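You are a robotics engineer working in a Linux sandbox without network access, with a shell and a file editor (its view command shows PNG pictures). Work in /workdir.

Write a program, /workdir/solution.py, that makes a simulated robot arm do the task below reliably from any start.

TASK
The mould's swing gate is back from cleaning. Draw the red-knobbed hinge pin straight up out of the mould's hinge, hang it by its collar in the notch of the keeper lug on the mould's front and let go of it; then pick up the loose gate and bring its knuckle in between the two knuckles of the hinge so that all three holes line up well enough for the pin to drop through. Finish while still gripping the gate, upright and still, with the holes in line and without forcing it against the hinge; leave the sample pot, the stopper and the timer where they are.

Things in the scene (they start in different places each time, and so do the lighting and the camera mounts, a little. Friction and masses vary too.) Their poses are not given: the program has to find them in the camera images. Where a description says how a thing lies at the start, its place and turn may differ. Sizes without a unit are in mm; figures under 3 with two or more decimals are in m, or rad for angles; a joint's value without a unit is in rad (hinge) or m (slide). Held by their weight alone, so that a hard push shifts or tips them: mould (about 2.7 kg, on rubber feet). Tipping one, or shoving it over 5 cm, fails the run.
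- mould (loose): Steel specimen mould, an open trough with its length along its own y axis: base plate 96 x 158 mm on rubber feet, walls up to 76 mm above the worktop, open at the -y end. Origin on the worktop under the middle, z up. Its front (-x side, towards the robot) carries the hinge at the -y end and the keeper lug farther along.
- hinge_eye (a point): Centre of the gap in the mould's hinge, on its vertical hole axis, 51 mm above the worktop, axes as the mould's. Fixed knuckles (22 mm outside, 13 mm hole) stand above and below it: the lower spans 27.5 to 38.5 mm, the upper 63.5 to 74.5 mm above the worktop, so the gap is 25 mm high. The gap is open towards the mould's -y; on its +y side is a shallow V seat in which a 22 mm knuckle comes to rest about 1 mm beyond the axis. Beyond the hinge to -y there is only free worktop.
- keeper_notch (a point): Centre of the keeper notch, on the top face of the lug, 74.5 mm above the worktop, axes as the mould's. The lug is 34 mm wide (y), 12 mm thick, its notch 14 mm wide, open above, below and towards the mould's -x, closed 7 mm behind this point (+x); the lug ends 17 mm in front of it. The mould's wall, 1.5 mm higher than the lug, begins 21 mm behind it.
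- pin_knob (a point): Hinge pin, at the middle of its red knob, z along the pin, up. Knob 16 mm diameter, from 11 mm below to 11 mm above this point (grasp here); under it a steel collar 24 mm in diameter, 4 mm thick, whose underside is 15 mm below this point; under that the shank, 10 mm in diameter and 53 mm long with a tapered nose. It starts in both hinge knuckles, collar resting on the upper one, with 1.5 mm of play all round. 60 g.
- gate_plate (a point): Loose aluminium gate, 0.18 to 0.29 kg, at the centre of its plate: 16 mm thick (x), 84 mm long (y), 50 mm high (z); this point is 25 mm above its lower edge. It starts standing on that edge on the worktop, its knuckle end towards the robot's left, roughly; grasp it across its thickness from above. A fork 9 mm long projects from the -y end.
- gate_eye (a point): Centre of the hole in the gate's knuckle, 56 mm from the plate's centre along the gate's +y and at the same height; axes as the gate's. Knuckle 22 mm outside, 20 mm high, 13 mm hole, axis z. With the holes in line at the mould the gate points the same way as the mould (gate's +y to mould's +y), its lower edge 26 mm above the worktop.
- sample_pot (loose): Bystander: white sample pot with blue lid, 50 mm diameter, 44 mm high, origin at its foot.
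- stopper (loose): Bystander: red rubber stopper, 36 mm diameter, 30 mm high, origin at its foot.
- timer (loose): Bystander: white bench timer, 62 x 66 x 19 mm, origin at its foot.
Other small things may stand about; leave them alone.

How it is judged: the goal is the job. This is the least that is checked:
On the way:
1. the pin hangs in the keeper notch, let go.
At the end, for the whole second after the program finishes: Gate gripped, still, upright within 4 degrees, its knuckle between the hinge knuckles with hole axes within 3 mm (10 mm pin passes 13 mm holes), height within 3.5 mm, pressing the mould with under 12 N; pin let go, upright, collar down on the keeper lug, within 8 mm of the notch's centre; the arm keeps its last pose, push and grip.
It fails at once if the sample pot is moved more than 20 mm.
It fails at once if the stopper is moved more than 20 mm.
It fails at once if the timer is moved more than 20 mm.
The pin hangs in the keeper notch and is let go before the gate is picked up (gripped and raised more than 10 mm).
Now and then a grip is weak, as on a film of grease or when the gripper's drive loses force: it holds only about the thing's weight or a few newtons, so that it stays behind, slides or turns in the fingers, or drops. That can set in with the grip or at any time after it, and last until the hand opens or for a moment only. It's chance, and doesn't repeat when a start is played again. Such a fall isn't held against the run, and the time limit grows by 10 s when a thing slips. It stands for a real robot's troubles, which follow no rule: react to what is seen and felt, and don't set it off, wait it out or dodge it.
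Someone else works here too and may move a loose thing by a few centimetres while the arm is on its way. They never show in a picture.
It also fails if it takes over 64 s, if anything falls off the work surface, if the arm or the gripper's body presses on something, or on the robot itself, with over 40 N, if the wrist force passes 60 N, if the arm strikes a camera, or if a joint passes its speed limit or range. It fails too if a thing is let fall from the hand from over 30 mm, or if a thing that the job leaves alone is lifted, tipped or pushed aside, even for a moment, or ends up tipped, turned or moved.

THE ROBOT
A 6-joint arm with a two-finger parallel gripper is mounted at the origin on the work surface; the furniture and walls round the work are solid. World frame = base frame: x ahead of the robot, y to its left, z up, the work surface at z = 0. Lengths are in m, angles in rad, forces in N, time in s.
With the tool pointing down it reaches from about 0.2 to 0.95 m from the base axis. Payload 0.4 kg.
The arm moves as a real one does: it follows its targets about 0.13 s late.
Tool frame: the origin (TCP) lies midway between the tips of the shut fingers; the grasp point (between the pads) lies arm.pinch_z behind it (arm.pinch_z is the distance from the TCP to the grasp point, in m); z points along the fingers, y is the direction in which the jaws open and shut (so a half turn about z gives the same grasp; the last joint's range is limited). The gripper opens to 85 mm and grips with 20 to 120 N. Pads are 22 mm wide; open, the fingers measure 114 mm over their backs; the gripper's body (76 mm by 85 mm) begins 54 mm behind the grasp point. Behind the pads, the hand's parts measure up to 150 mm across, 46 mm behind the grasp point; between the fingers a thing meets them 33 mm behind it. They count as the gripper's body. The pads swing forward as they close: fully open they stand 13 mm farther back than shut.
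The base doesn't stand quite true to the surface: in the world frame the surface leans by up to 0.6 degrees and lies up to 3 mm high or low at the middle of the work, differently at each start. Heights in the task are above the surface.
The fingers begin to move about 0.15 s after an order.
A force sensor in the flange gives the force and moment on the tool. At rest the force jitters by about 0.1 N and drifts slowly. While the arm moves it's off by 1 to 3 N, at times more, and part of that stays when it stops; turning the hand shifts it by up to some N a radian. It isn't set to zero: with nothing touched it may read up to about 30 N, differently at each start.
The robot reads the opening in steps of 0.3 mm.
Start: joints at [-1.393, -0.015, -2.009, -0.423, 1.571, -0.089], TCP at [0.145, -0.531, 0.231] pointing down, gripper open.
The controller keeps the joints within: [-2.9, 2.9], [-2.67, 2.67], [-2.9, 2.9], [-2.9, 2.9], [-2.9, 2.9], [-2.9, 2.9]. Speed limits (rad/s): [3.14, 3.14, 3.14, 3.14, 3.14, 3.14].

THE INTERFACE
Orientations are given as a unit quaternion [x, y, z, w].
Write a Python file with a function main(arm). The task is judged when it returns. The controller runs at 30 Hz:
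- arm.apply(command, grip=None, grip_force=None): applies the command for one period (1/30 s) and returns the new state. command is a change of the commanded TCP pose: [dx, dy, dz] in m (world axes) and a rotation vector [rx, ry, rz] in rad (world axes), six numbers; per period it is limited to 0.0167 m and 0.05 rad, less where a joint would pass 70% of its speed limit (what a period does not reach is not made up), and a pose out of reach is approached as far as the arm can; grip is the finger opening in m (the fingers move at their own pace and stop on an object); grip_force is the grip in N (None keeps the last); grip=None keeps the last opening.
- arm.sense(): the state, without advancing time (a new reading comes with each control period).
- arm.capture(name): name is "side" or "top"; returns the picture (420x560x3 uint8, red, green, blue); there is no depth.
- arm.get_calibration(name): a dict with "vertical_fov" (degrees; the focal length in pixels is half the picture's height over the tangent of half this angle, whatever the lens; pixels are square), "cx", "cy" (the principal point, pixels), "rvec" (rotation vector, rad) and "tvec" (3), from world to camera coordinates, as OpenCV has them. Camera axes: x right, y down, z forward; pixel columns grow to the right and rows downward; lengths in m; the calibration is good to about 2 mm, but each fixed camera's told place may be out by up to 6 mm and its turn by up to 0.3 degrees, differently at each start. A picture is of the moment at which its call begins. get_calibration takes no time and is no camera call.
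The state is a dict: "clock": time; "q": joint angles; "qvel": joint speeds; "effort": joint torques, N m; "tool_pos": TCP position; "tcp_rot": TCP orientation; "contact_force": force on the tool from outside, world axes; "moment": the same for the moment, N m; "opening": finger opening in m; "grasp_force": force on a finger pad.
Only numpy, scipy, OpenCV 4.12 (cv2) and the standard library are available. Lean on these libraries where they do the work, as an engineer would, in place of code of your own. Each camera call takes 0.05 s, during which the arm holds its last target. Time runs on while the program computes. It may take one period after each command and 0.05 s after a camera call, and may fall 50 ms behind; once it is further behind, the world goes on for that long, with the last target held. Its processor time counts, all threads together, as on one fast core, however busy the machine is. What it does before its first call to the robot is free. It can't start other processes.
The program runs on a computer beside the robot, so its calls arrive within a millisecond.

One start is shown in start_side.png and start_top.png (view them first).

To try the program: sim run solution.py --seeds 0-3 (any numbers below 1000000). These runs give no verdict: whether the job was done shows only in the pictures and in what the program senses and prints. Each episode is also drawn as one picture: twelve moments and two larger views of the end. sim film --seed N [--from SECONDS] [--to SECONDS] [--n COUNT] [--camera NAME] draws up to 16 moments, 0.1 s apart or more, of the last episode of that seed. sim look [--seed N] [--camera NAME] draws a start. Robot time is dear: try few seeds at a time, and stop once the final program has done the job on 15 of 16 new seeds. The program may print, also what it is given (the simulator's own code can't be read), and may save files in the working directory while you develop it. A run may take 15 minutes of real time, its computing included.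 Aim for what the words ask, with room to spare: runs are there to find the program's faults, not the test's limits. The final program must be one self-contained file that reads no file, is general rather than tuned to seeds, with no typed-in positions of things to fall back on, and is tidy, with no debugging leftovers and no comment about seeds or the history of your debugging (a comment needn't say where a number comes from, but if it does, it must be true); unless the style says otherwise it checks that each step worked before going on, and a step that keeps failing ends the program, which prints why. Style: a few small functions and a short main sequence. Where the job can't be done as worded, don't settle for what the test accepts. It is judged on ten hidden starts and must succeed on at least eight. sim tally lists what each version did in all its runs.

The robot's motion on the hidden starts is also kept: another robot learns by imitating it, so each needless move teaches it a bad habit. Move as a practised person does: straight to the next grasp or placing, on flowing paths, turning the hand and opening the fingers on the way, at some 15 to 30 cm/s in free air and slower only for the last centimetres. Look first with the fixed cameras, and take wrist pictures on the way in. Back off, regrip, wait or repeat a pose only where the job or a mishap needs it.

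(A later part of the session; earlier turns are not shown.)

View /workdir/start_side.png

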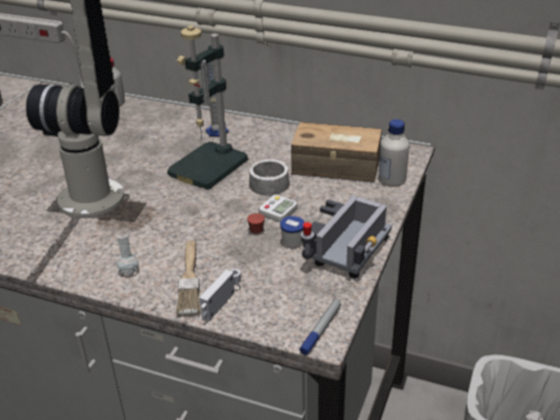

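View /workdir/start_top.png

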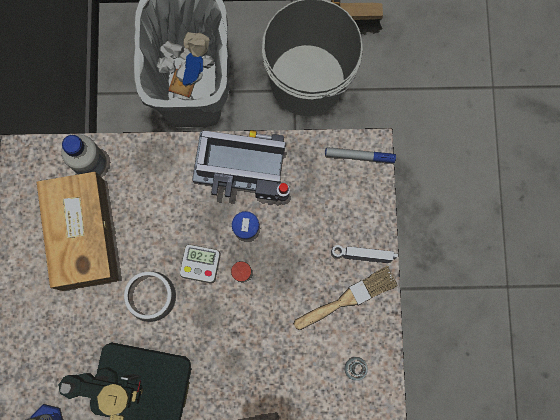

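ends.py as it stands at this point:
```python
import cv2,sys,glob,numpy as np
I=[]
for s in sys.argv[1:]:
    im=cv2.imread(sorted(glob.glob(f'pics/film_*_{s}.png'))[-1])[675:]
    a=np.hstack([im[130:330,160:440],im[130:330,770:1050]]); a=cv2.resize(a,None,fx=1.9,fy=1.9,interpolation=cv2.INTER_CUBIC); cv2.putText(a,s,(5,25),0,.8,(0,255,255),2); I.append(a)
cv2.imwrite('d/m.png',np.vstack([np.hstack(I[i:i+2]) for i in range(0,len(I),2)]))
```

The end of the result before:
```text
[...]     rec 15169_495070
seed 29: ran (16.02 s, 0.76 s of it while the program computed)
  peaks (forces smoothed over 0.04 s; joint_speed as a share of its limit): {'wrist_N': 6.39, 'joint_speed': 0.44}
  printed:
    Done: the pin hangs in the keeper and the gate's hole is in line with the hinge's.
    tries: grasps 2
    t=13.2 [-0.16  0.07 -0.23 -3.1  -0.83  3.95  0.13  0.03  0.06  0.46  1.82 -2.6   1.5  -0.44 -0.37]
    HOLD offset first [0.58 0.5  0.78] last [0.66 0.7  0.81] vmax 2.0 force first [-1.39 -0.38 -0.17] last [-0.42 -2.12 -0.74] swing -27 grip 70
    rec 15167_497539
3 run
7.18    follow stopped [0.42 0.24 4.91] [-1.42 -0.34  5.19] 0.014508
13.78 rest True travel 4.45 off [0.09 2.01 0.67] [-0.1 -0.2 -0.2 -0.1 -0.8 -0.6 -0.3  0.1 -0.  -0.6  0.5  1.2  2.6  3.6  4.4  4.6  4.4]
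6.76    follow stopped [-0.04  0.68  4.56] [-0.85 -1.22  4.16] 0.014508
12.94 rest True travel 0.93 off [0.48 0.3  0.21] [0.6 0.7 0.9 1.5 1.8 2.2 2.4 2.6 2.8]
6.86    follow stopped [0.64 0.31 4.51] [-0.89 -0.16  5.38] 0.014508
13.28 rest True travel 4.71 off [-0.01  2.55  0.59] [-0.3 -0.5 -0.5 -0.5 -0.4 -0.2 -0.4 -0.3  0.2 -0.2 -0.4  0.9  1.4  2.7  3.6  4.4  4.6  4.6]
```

```bash
cd /workdir; md5sum solution.py; sim run solution.py --seeds 300-307 | grep -v -e drawn -e printed; python3 ends.py $(seq 300 307); sim tally | tail -1
```

View /workdir/d/m.png

```text
8b6e087828c322b7bb21880bac8df650  solution.py
seed 300: ran (17.44 s, 0.71 s of it while the program computed)
  peaks (forces smoothed over 0.04 s; joint_speed as a share of its limit): {'wrist_N': 6.73, 'joint_speed': 0.3}; upsets: ['gate was moved 15 mm at 2.7 s']
    Done: the pin hangs in the keeper and the gate's hole is in line with the hinge's.
seed 301: ran (15.59 s, 0.72 s of it while the program computed)
  peaks (forces smoothed over 0.04 s; joint_speed as a share of its limit): {'wrist_N': 5.88, 'joint_speed': 0.2}; upsets: ['gate was moved 23 mm at 2.4 s']
    Done: the pin hangs in the keeper and the gate's hole is in line with the hinge's.
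seed 302: ran (15.94 s, 0.74 s of it while the program computed)
  peaks (forces smoothed over 0.04 s; joint_speed as a share of its limit): {'wrist_N': 5.97, 'joint_speed': 0.46}; upsets: ['gate was moved 35 mm at 2.2 s']
    Done: the pin hangs in the keeper and the gate's hole is in line with the hinge's.
seed 303: ran (15.12 s, 0.62 s of it while the program computed)
  peaks (forces smoothed over 0.04 s; joint_speed as a share of its limit): {'wrist_N': 9.26, 'joint_speed': 0.29}
    Done: the pin hangs in the keeper and the gate's hole is in line with the hinge's.
seed 304: ran (14.73 s, 0.57 s of it while the program computed)
  peaks (forces smoothed over 0.04 s; joint_speed as a share of its limit): {'wrist_N': 6.26, 'joint_speed': 0.38}
    Done: the pin hangs in the keeper and the gate's hole is in line with the hinge's.
seed 305: ran (14.36 s, 0.72 s of it while the program computed)
  peaks (forces smoothed over 0.04 s; joint_speed as a share of its limit): {'wrist_N': 6.3, 'joint_speed': 0.24}; upsets: ['gate was moved 32 mm at 1.8 s']
    Done: the pin hangs in the keeper and the gate's hole is in line with the hinge's.
seed 306: ran (14.79 s, 0.69 s of it while the program computed)
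  peaks (forces smoothed over 0.04 s; joint_speed as a share of its limit): {'wrist_N': 6.34, 'joint_speed': 0.23}; upsets: ['gate was moved 31 mm at 1.9 s']
    Done: the pin hangs in the keeper and the gate's hole is in line with the hinge's.
seed 307: ran (16.16 s, 0.72 s of it while the program computed)
  peaks (forces smoothed over 0.04 s; joint_speed as a share of its limit): {'wrist_N': 6.11, 'joint_speed': 0.22}
    Done: the pin hangs in the keeper and the gate's hole is in line with the hinge's.
8 run
version 14, solution.py as it stands: 8 runs, on seeds 300-307; peak wrist force 9 N, highest fall 1 mm, largest shift of a thing to be left alone 0 mm
```

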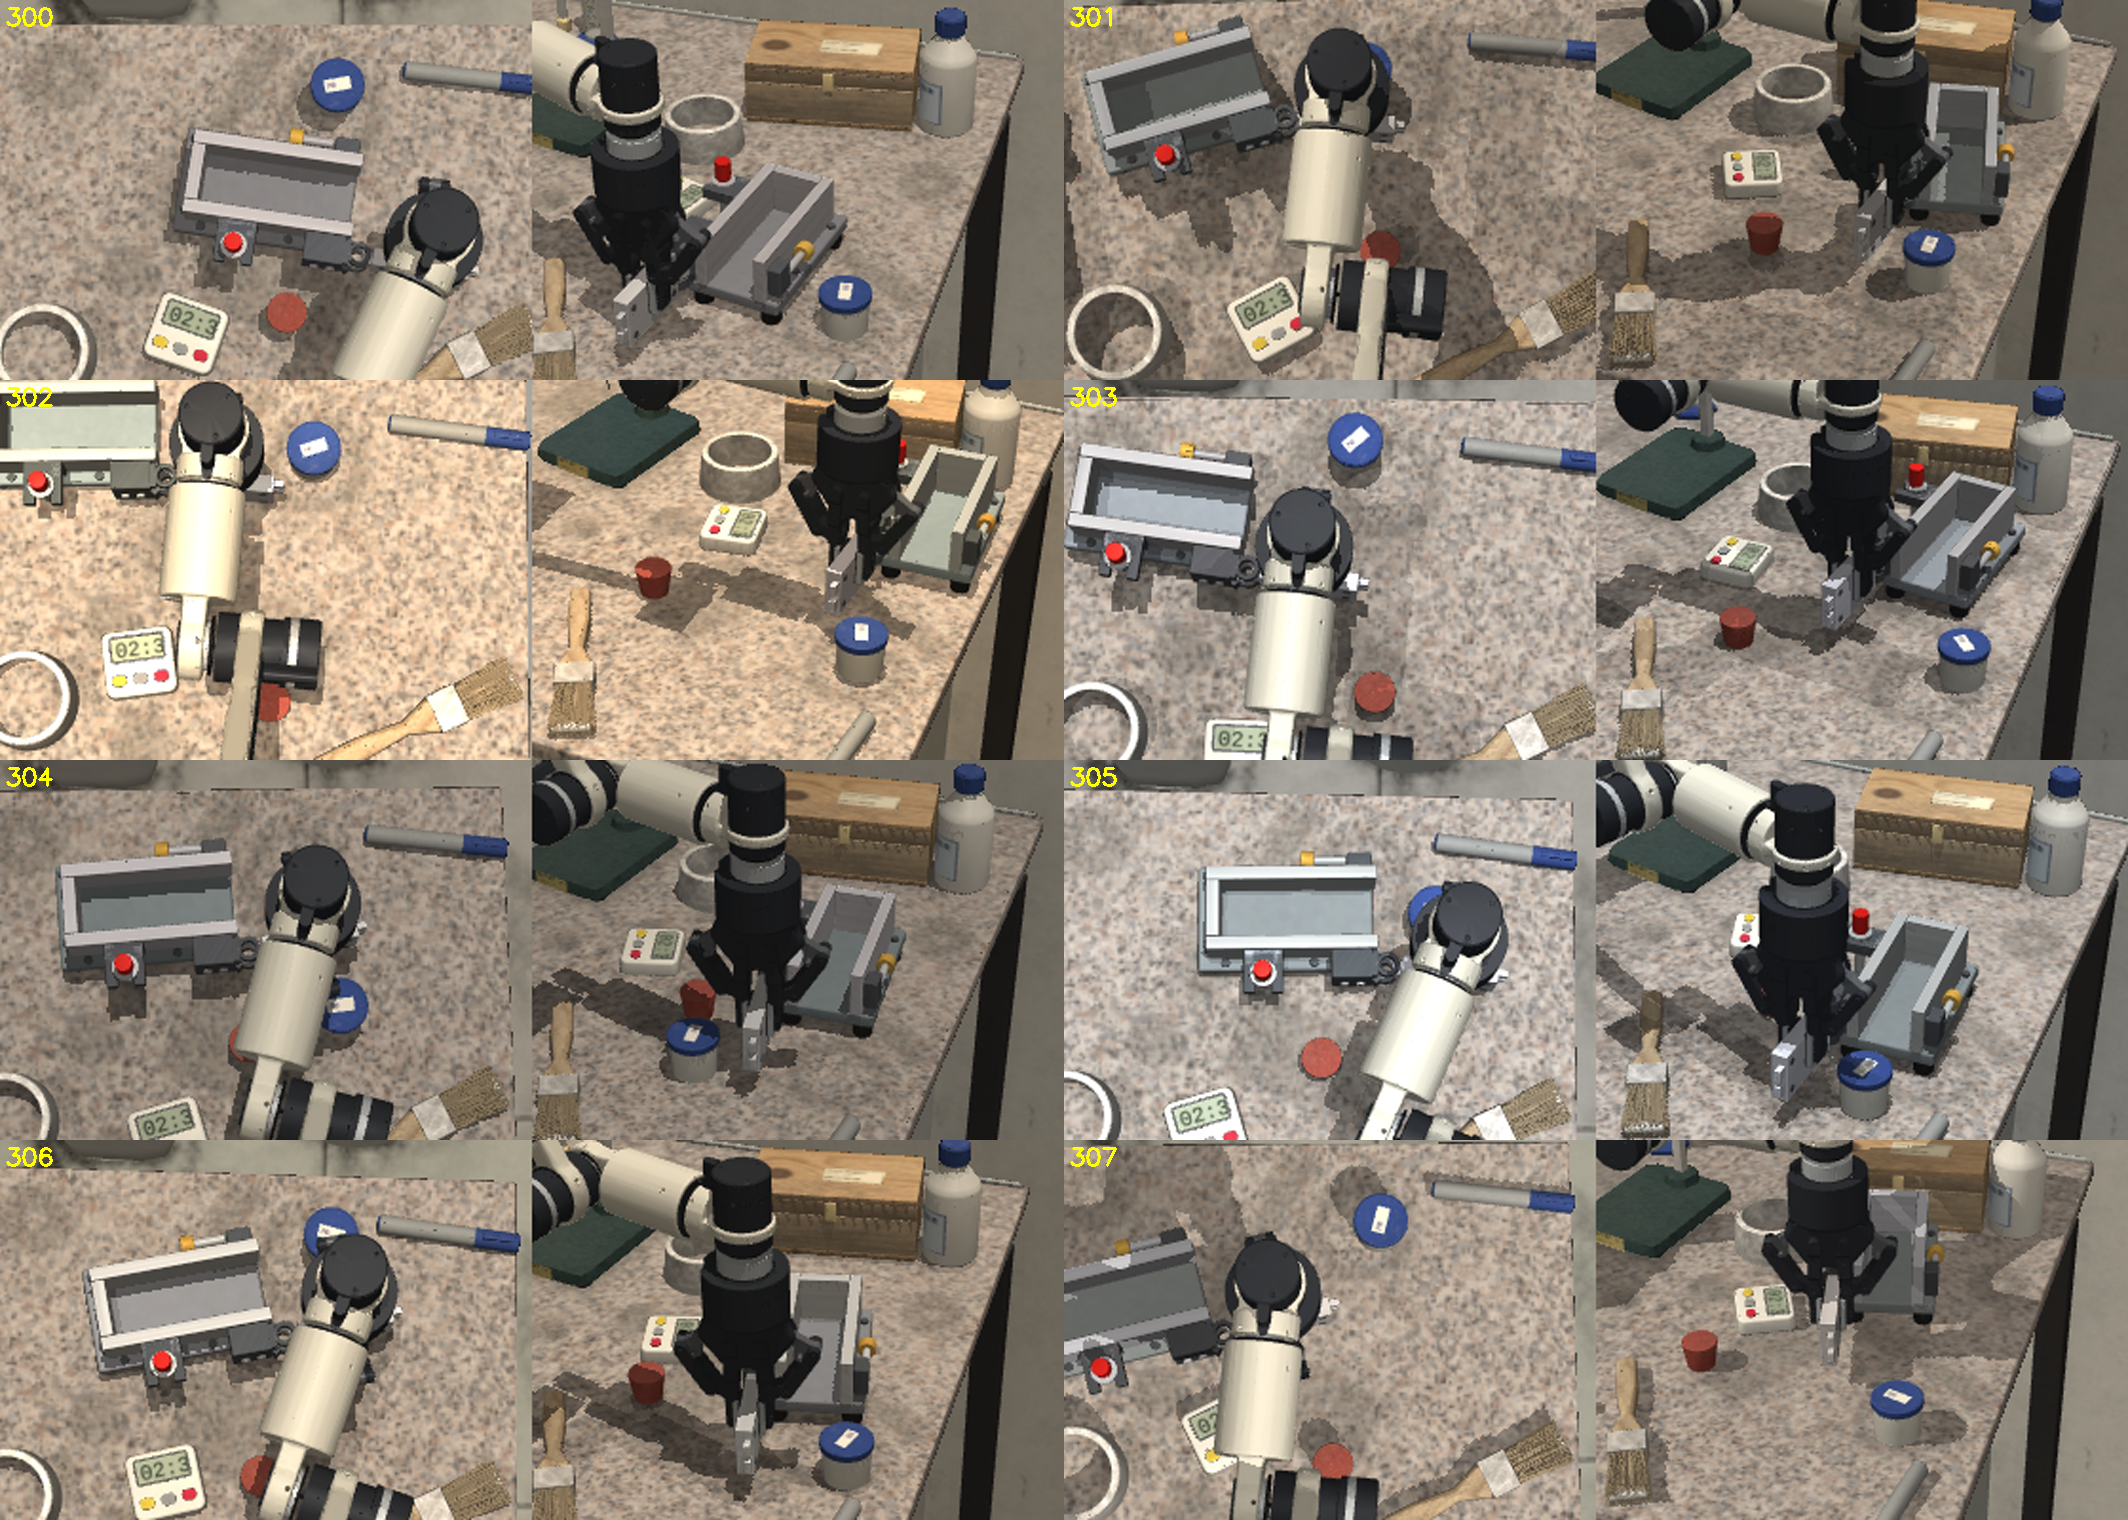

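```bash
cd /workdir; sim run solution.py --seeds 308-315 | grep -v -e drawn -e printed; python3 ends.py $(seq 308 315); sim tally | tail -1;  cp $(sim film --seed 300 --from 3.5 --to 16 --n 16 --camera side | awk '{print $2}') d/ma.png
```

View /workdir/d/m.png

View /workdir/d/ma.png

```text
seed 308: ran (15.52 s, 0.59 s of it while the program computed)
  peaks (forces smoothed over 0.04 s; joint_speed as a share of its limit): {'wrist_N': 5.8, 'joint_speed': 0.27}; upsets: ['gate was moved 21 mm at 2.2 s']
    Done: the pin hangs in the keeper and the gate's hole is in line with the hinge's.
seed 309: ran (14.53 s, 0.57 s of it while the program computed)
  peaks (forces smoothed over 0.04 s; joint_speed as a share of its limit): {'wrist_N': 6.41, 'joint_speed': 0.37}
    Done: the pin hangs in the keeper and the gate's hole is in line with the hinge's.
seed 310: ran (15.14 s, 0.81 s of it while the program computed)
  peaks (forces smoothed over 0.04 s; joint_speed as a share of its limit): {'wrist_N': 5.86, 'joint_speed': 0.24}
    Done: the pin hangs in the keeper and the gate's hole is in line with the hinge's.
seed 311: ran (18.19 s, 0.57 s of it while the program computed)
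  peaks (forces smoothed over 0.04 s; joint_speed as a share of its limit): {'wrist_N': 5.67, 'joint_speed': 0.5}
    Done: the pin hangs in the keeper and the gate's hole is in line with the hinge's.
seed 312: ran (14.22 s, 0.69 s of it while the program computed)
  peaks (forces smoothed over 0.04 s; joint_speed as a share of its limit): {'wrist_N': 5.6, 'joint_speed': 0.33}; upsets: ['gate was moved 31 mm at 2.4 s']
    Done: the pin hangs in the keeper and the gate's hole is in line with the hinge's.
seed 313: ran (15.75 s, 0.78 s of it while the program computed)
  peaks (forces smoothed over 0.04 s; joint_speed as a share of its limit): {'wrist_N': 5.61, 'joint_speed': 0.27}; upsets: ['gate was moved 16 mm at 2.1 s']
    Done: the pin hangs in the keeper and the gate's hole is in line with the hinge's.
seed 314: ran (14.5 s, 0.63 s of it while the program computed)
  peaks (forces smoothed over 0.04 s; joint_speed as a share of its limit): {'wrist_N': 6.24, 'joint_speed': 0.36}; upsets: ['gate was moved 18 mm at 2.5 s']
    Done: the pin hangs in the keeper and the gate's hole is in line with the hinge's.
seed 315: ran (16.64 s, 0.68 s of it while the program computed)
  peaks (forces smoothed over 0.04 s; joint_speed as a share of its limit): {'wrist_N': 6.32, 'joint_speed': 0.44}
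    Done: the pin hangs in the keeper and the gate's hole is in line with the hinge's.
8 run
version 14, solution.py as it stands: 16 runs, on seeds 300-315; peak wrist force 9 N, highest fall 1 mm, largest shift of a thing to be left alone 0 mm
```

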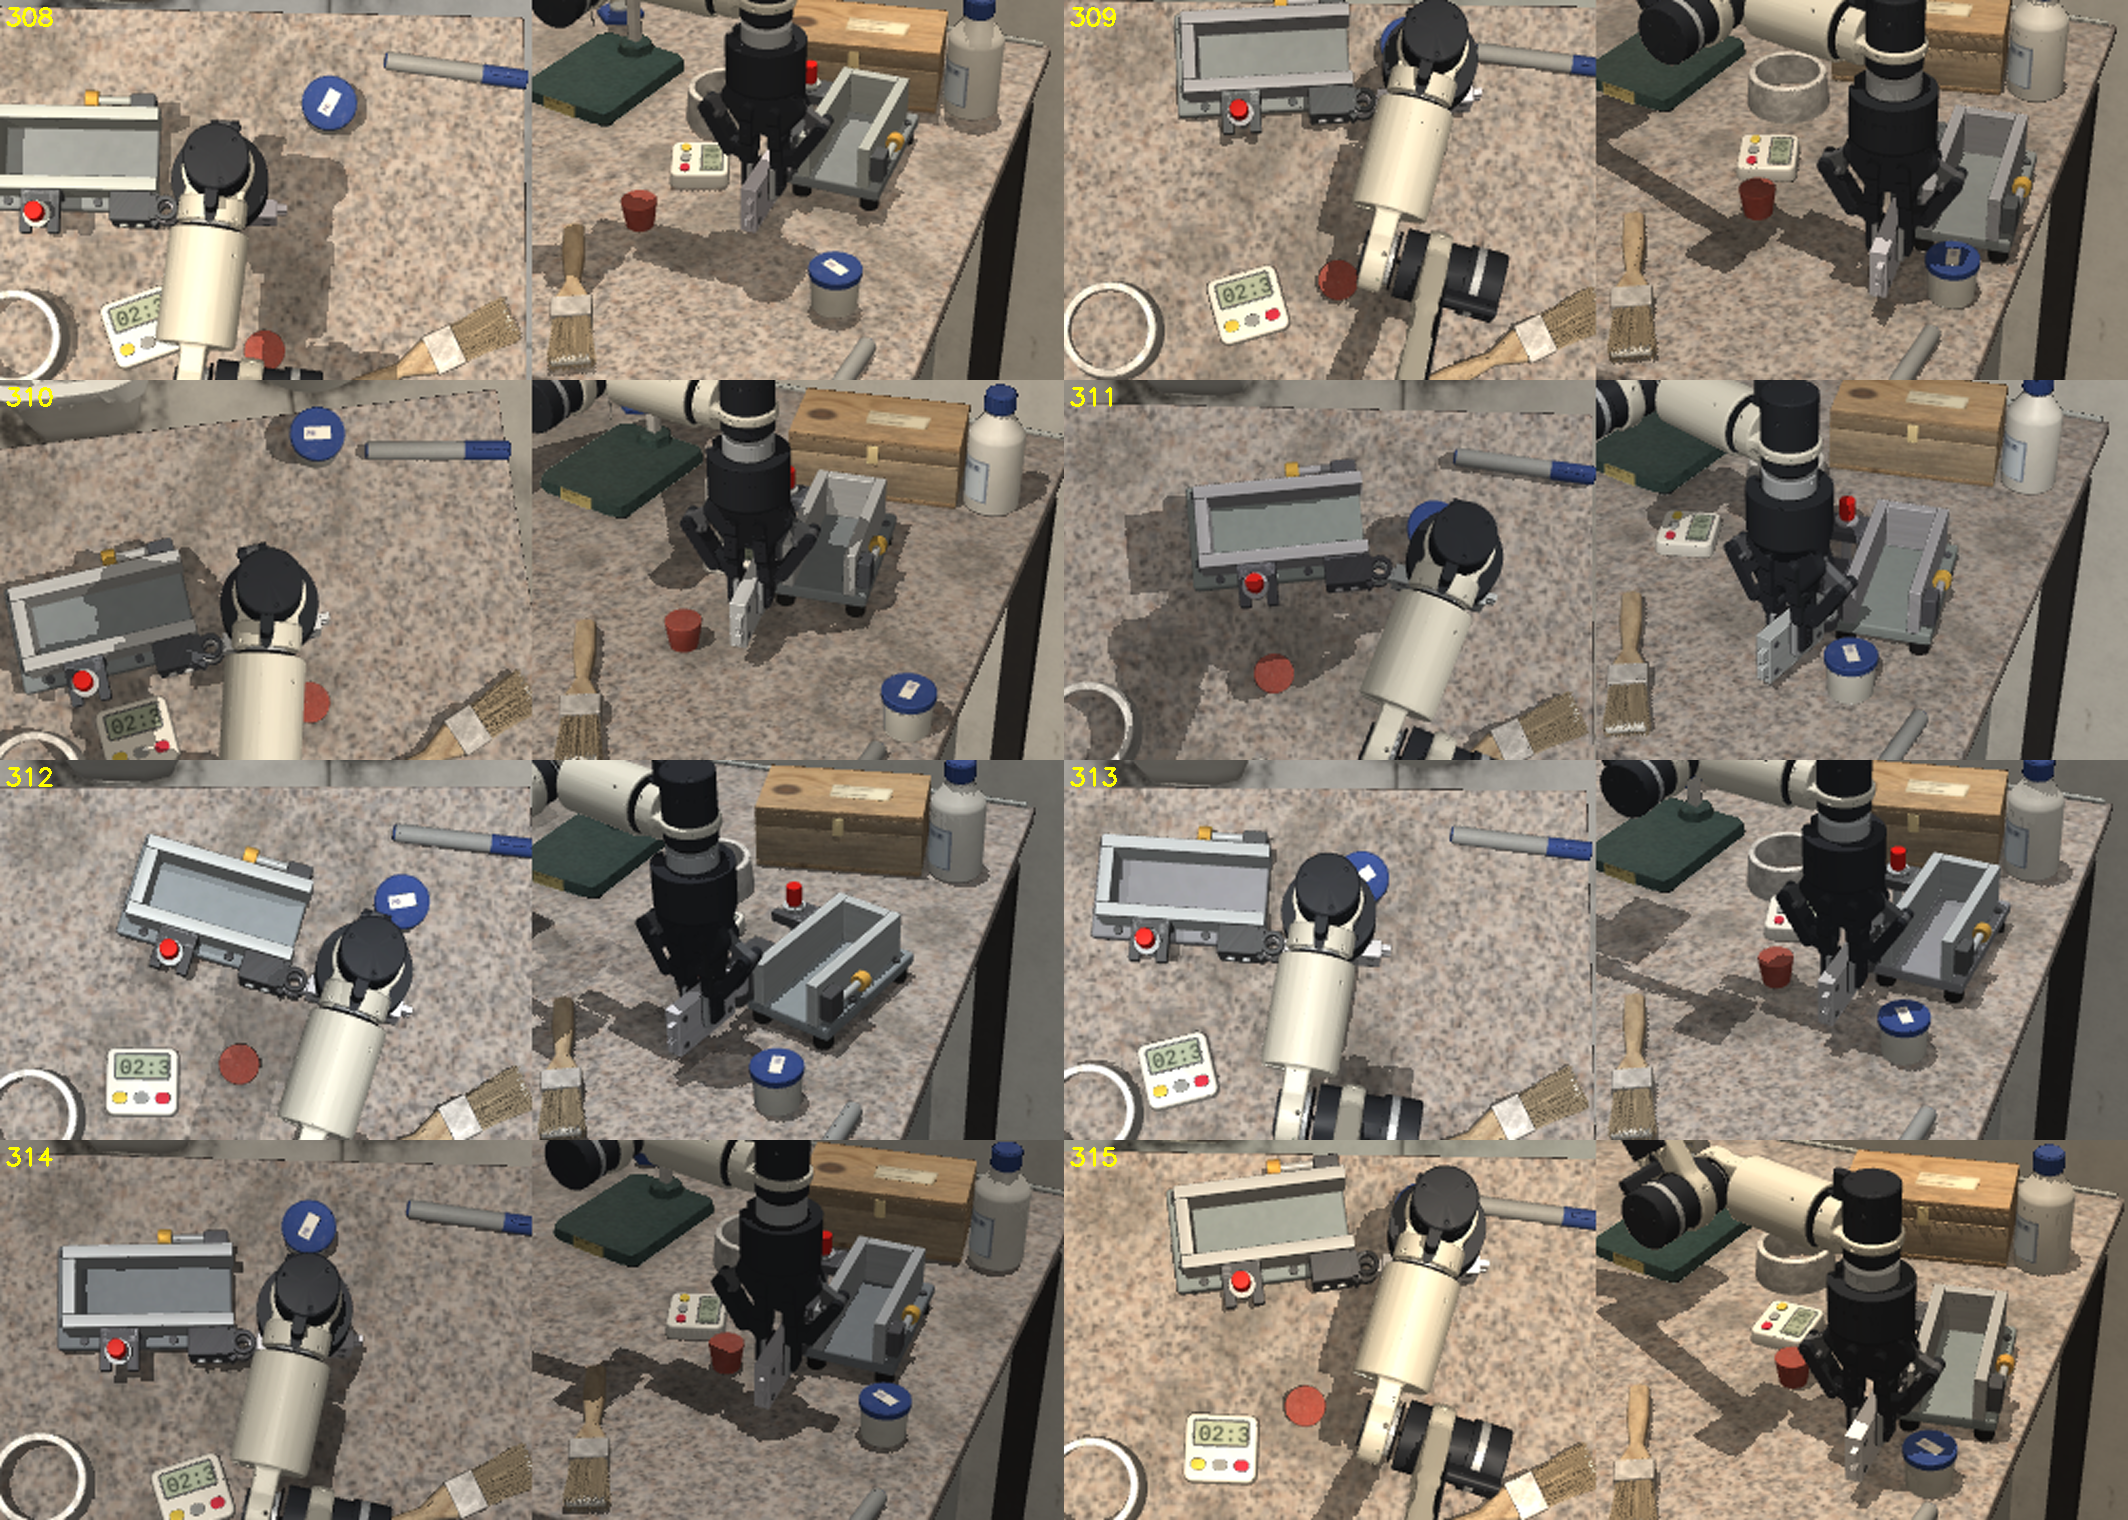

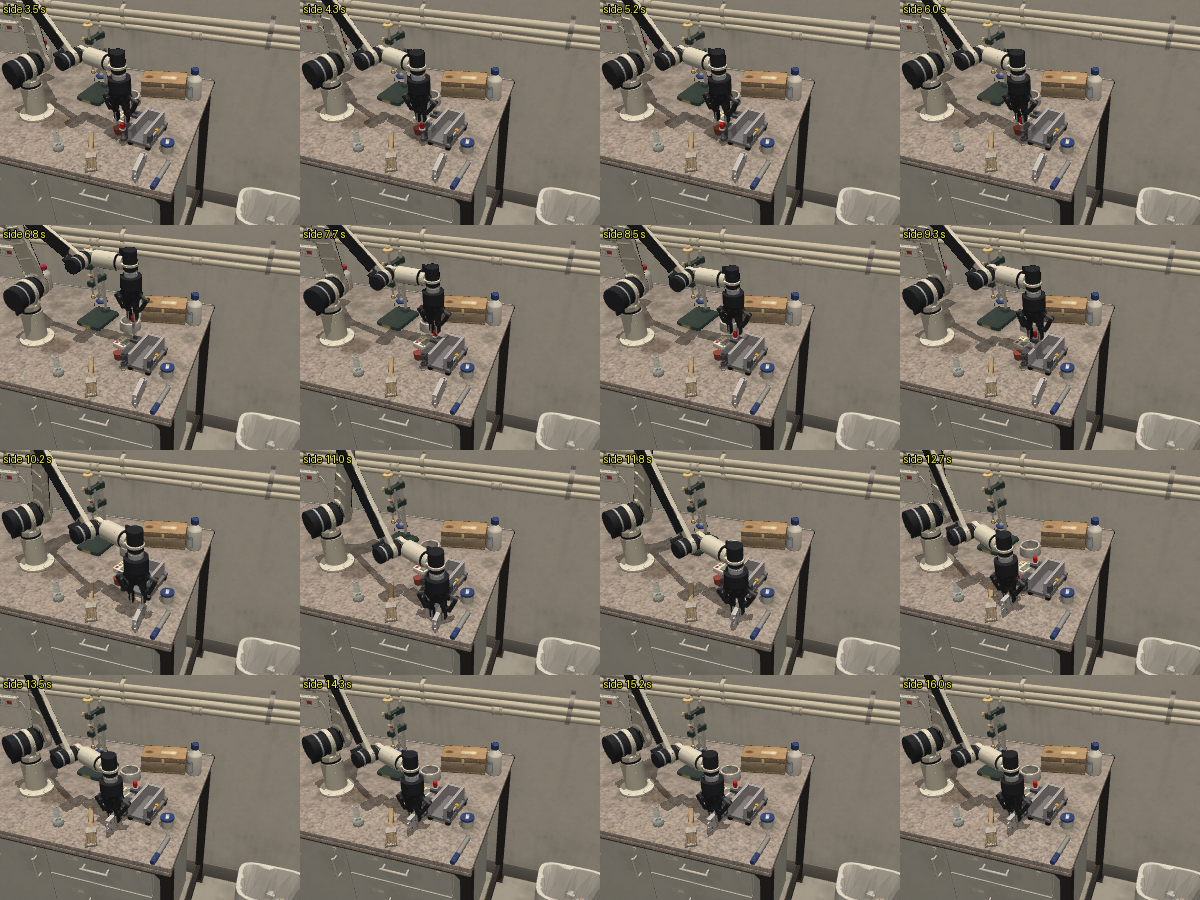

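```bash
cd /workdir && md5sum solution.py && wc -l solution.py && sim tally | tail -40; for s in 311 315 307 303; do sim film --seed $s --n 16; done
```

```text
8b6e087828c322b7bb21880bac8df650  solution.py
733 solution.py
versions 1-2: 3 runs
version 3, t1.py: 2 runs, on seeds 3,7; peak wrist force 10 N, highest fall 0 mm, largest shift of a thing to be left alone 0 mm
version 4, h2.py: 4 runs, on seeds 0,3-4,12; peak wrist force 8 N, highest fall 0 mm, largest shift of a thing to be left alone 3 mm
version 5, harness.py: 8 runs, on seeds 14,20,24,27,29,43; peak wrist force 33 N, highest fall 0 mm, largest shift of a thing to be left alone 0 mm
version 6, harness.py: 4 runs, on seeds 8,11,43,45; peak wrist force 7 N, highest fall 0 mm, largest shift of a thing to be left alone 0 mm
version 7, iA.py: 1 runs, on seeds 100; peak wrist force 16 N, highest fall 0 mm, largest shift of a thing to be left alone 0 mm
version 8, iB.py: 1 runs, on seeds 101; peak wrist force 13 N, highest fall 20 mm, largest shift of a thing to be left alone 0 mm
version 9, iC.py: 1 runs, on seeds 102; peak wrist force 5 N, highest fall 38 mm, largest shift of a thing to be left alone 14 mm
version 10, iD.py: 1 runs, on seeds 103; peak wrist force 14 N, highest fall 5 mm, largest shift of a thing to be left alone 0 mm
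version 11, solution.py: 8 runs, on seeds 200-207; peak wrist force 10 N, highest fall 0 mm, largest shift of a thing to be left alone 0 mm
version 12, harness.py: 2 runs, on seeds 202,206; peak wrist force 10 N, highest fall 16 mm, largest shift of a thing to be left alone 0 mm
version 13, harness.py: 3 runs, on seeds 29,202,206; peak wrist force 6 N, highest fall 0 mm, largest shift of a thing to be left alone 0 mm
version 14, solution.py as it stands: 16 runs, on seeds 300-315; peak wrist force 9 N, highest fall 1 mm, largest shift of a thing to be left alone 0 mm
picture: /workdir/pics/part_10_311.png
picture: /workdir/pics/part_11_315.png
picture: /workdir/pics/part_12_307.png
picture: /workdir/pics/part_13_303.png
```

View /workdir/pics/part_10_311.png

View /workdir/pics/part_13_303.png

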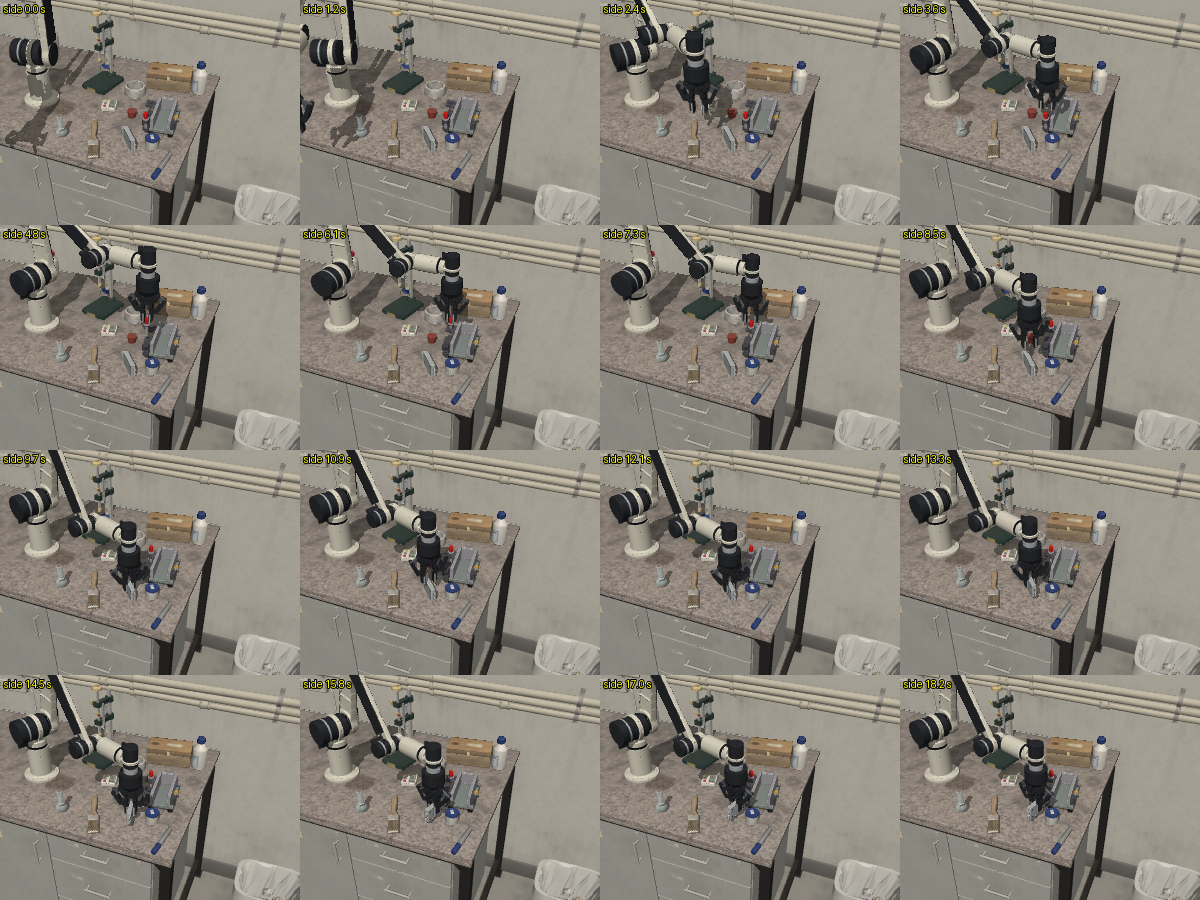

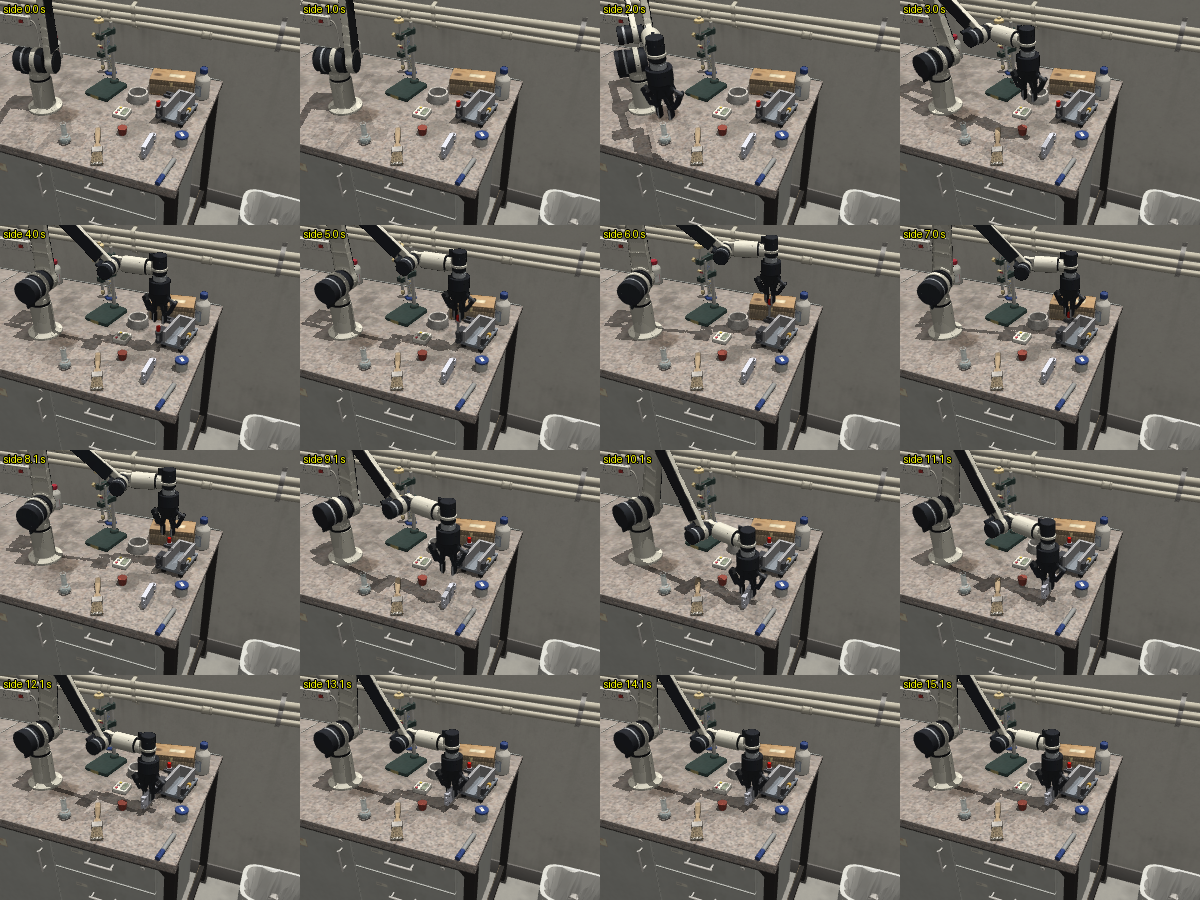

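View /workdir/pics/part_11_315.png

View /workdir/pics/part_12_307.png

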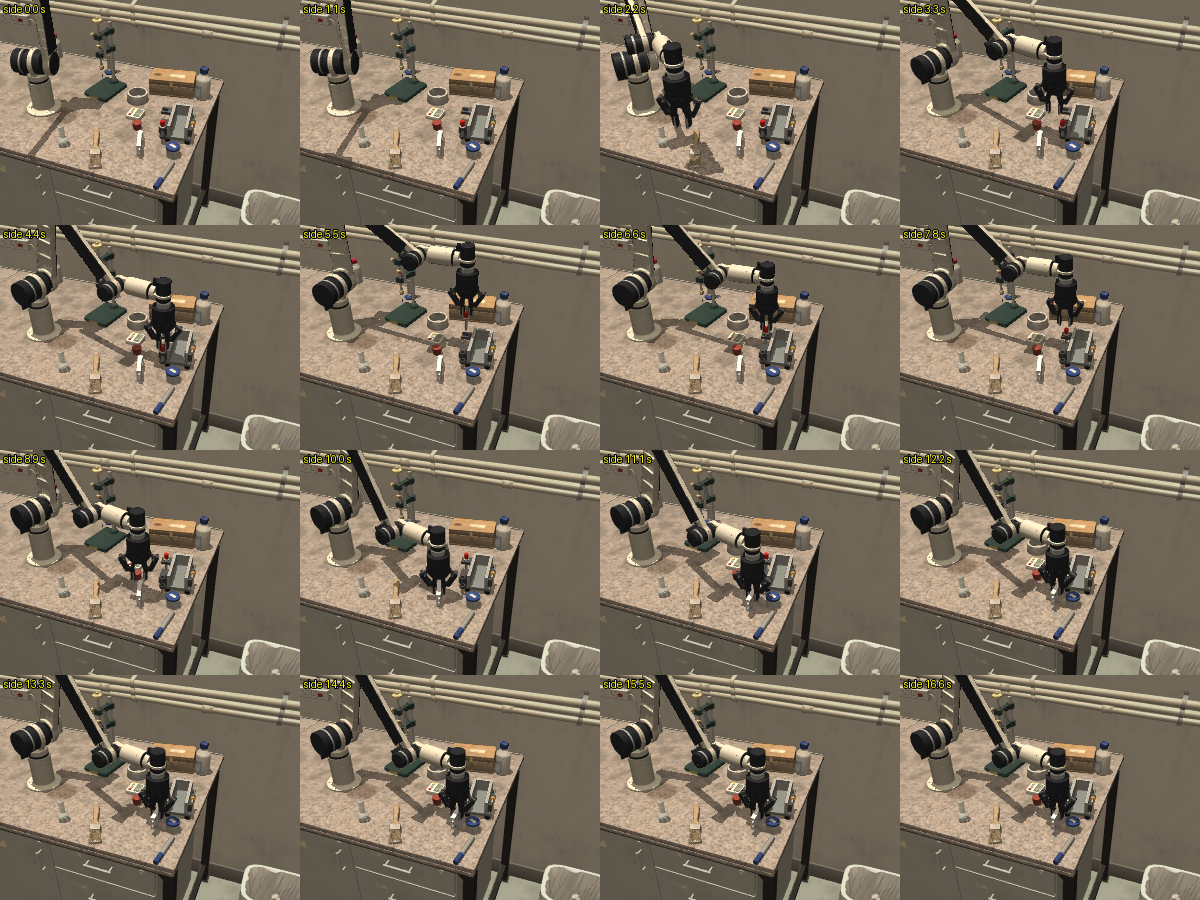

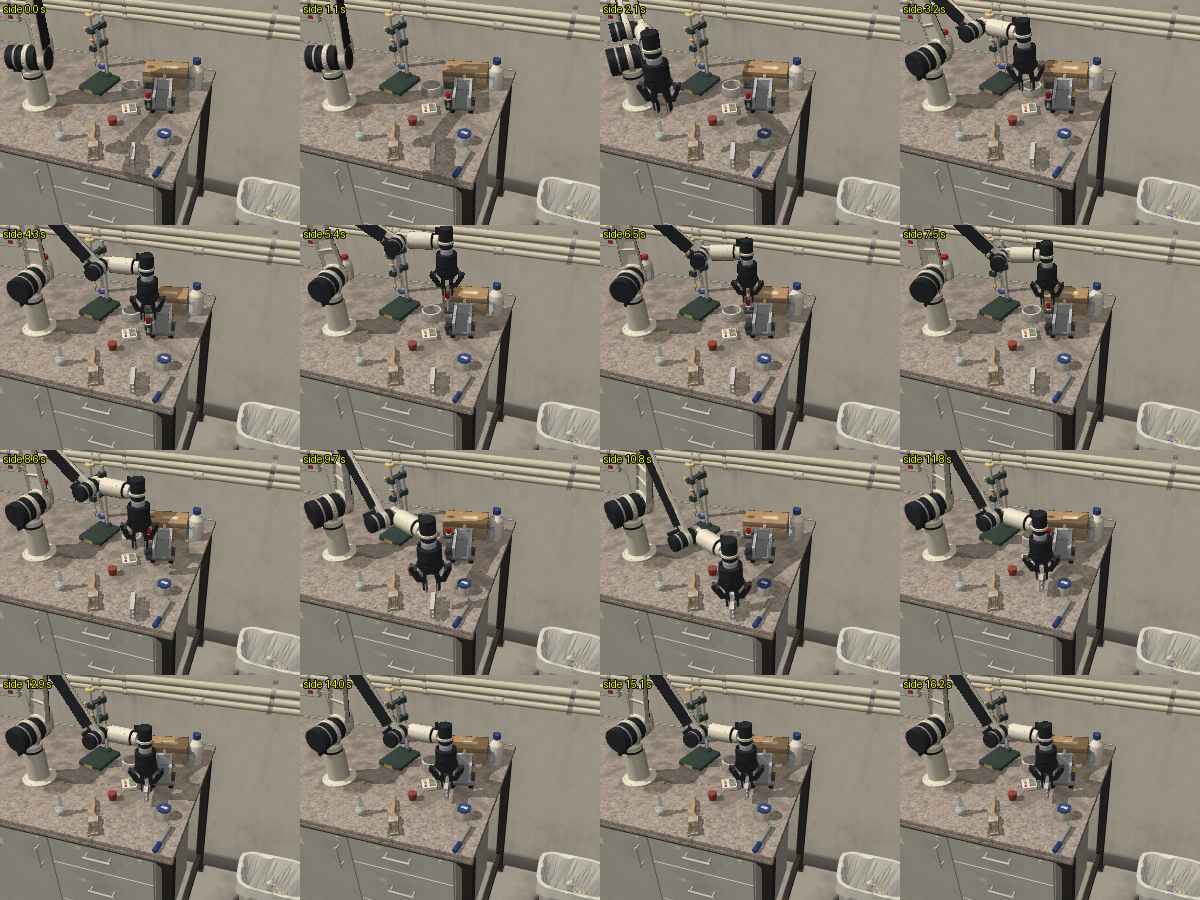

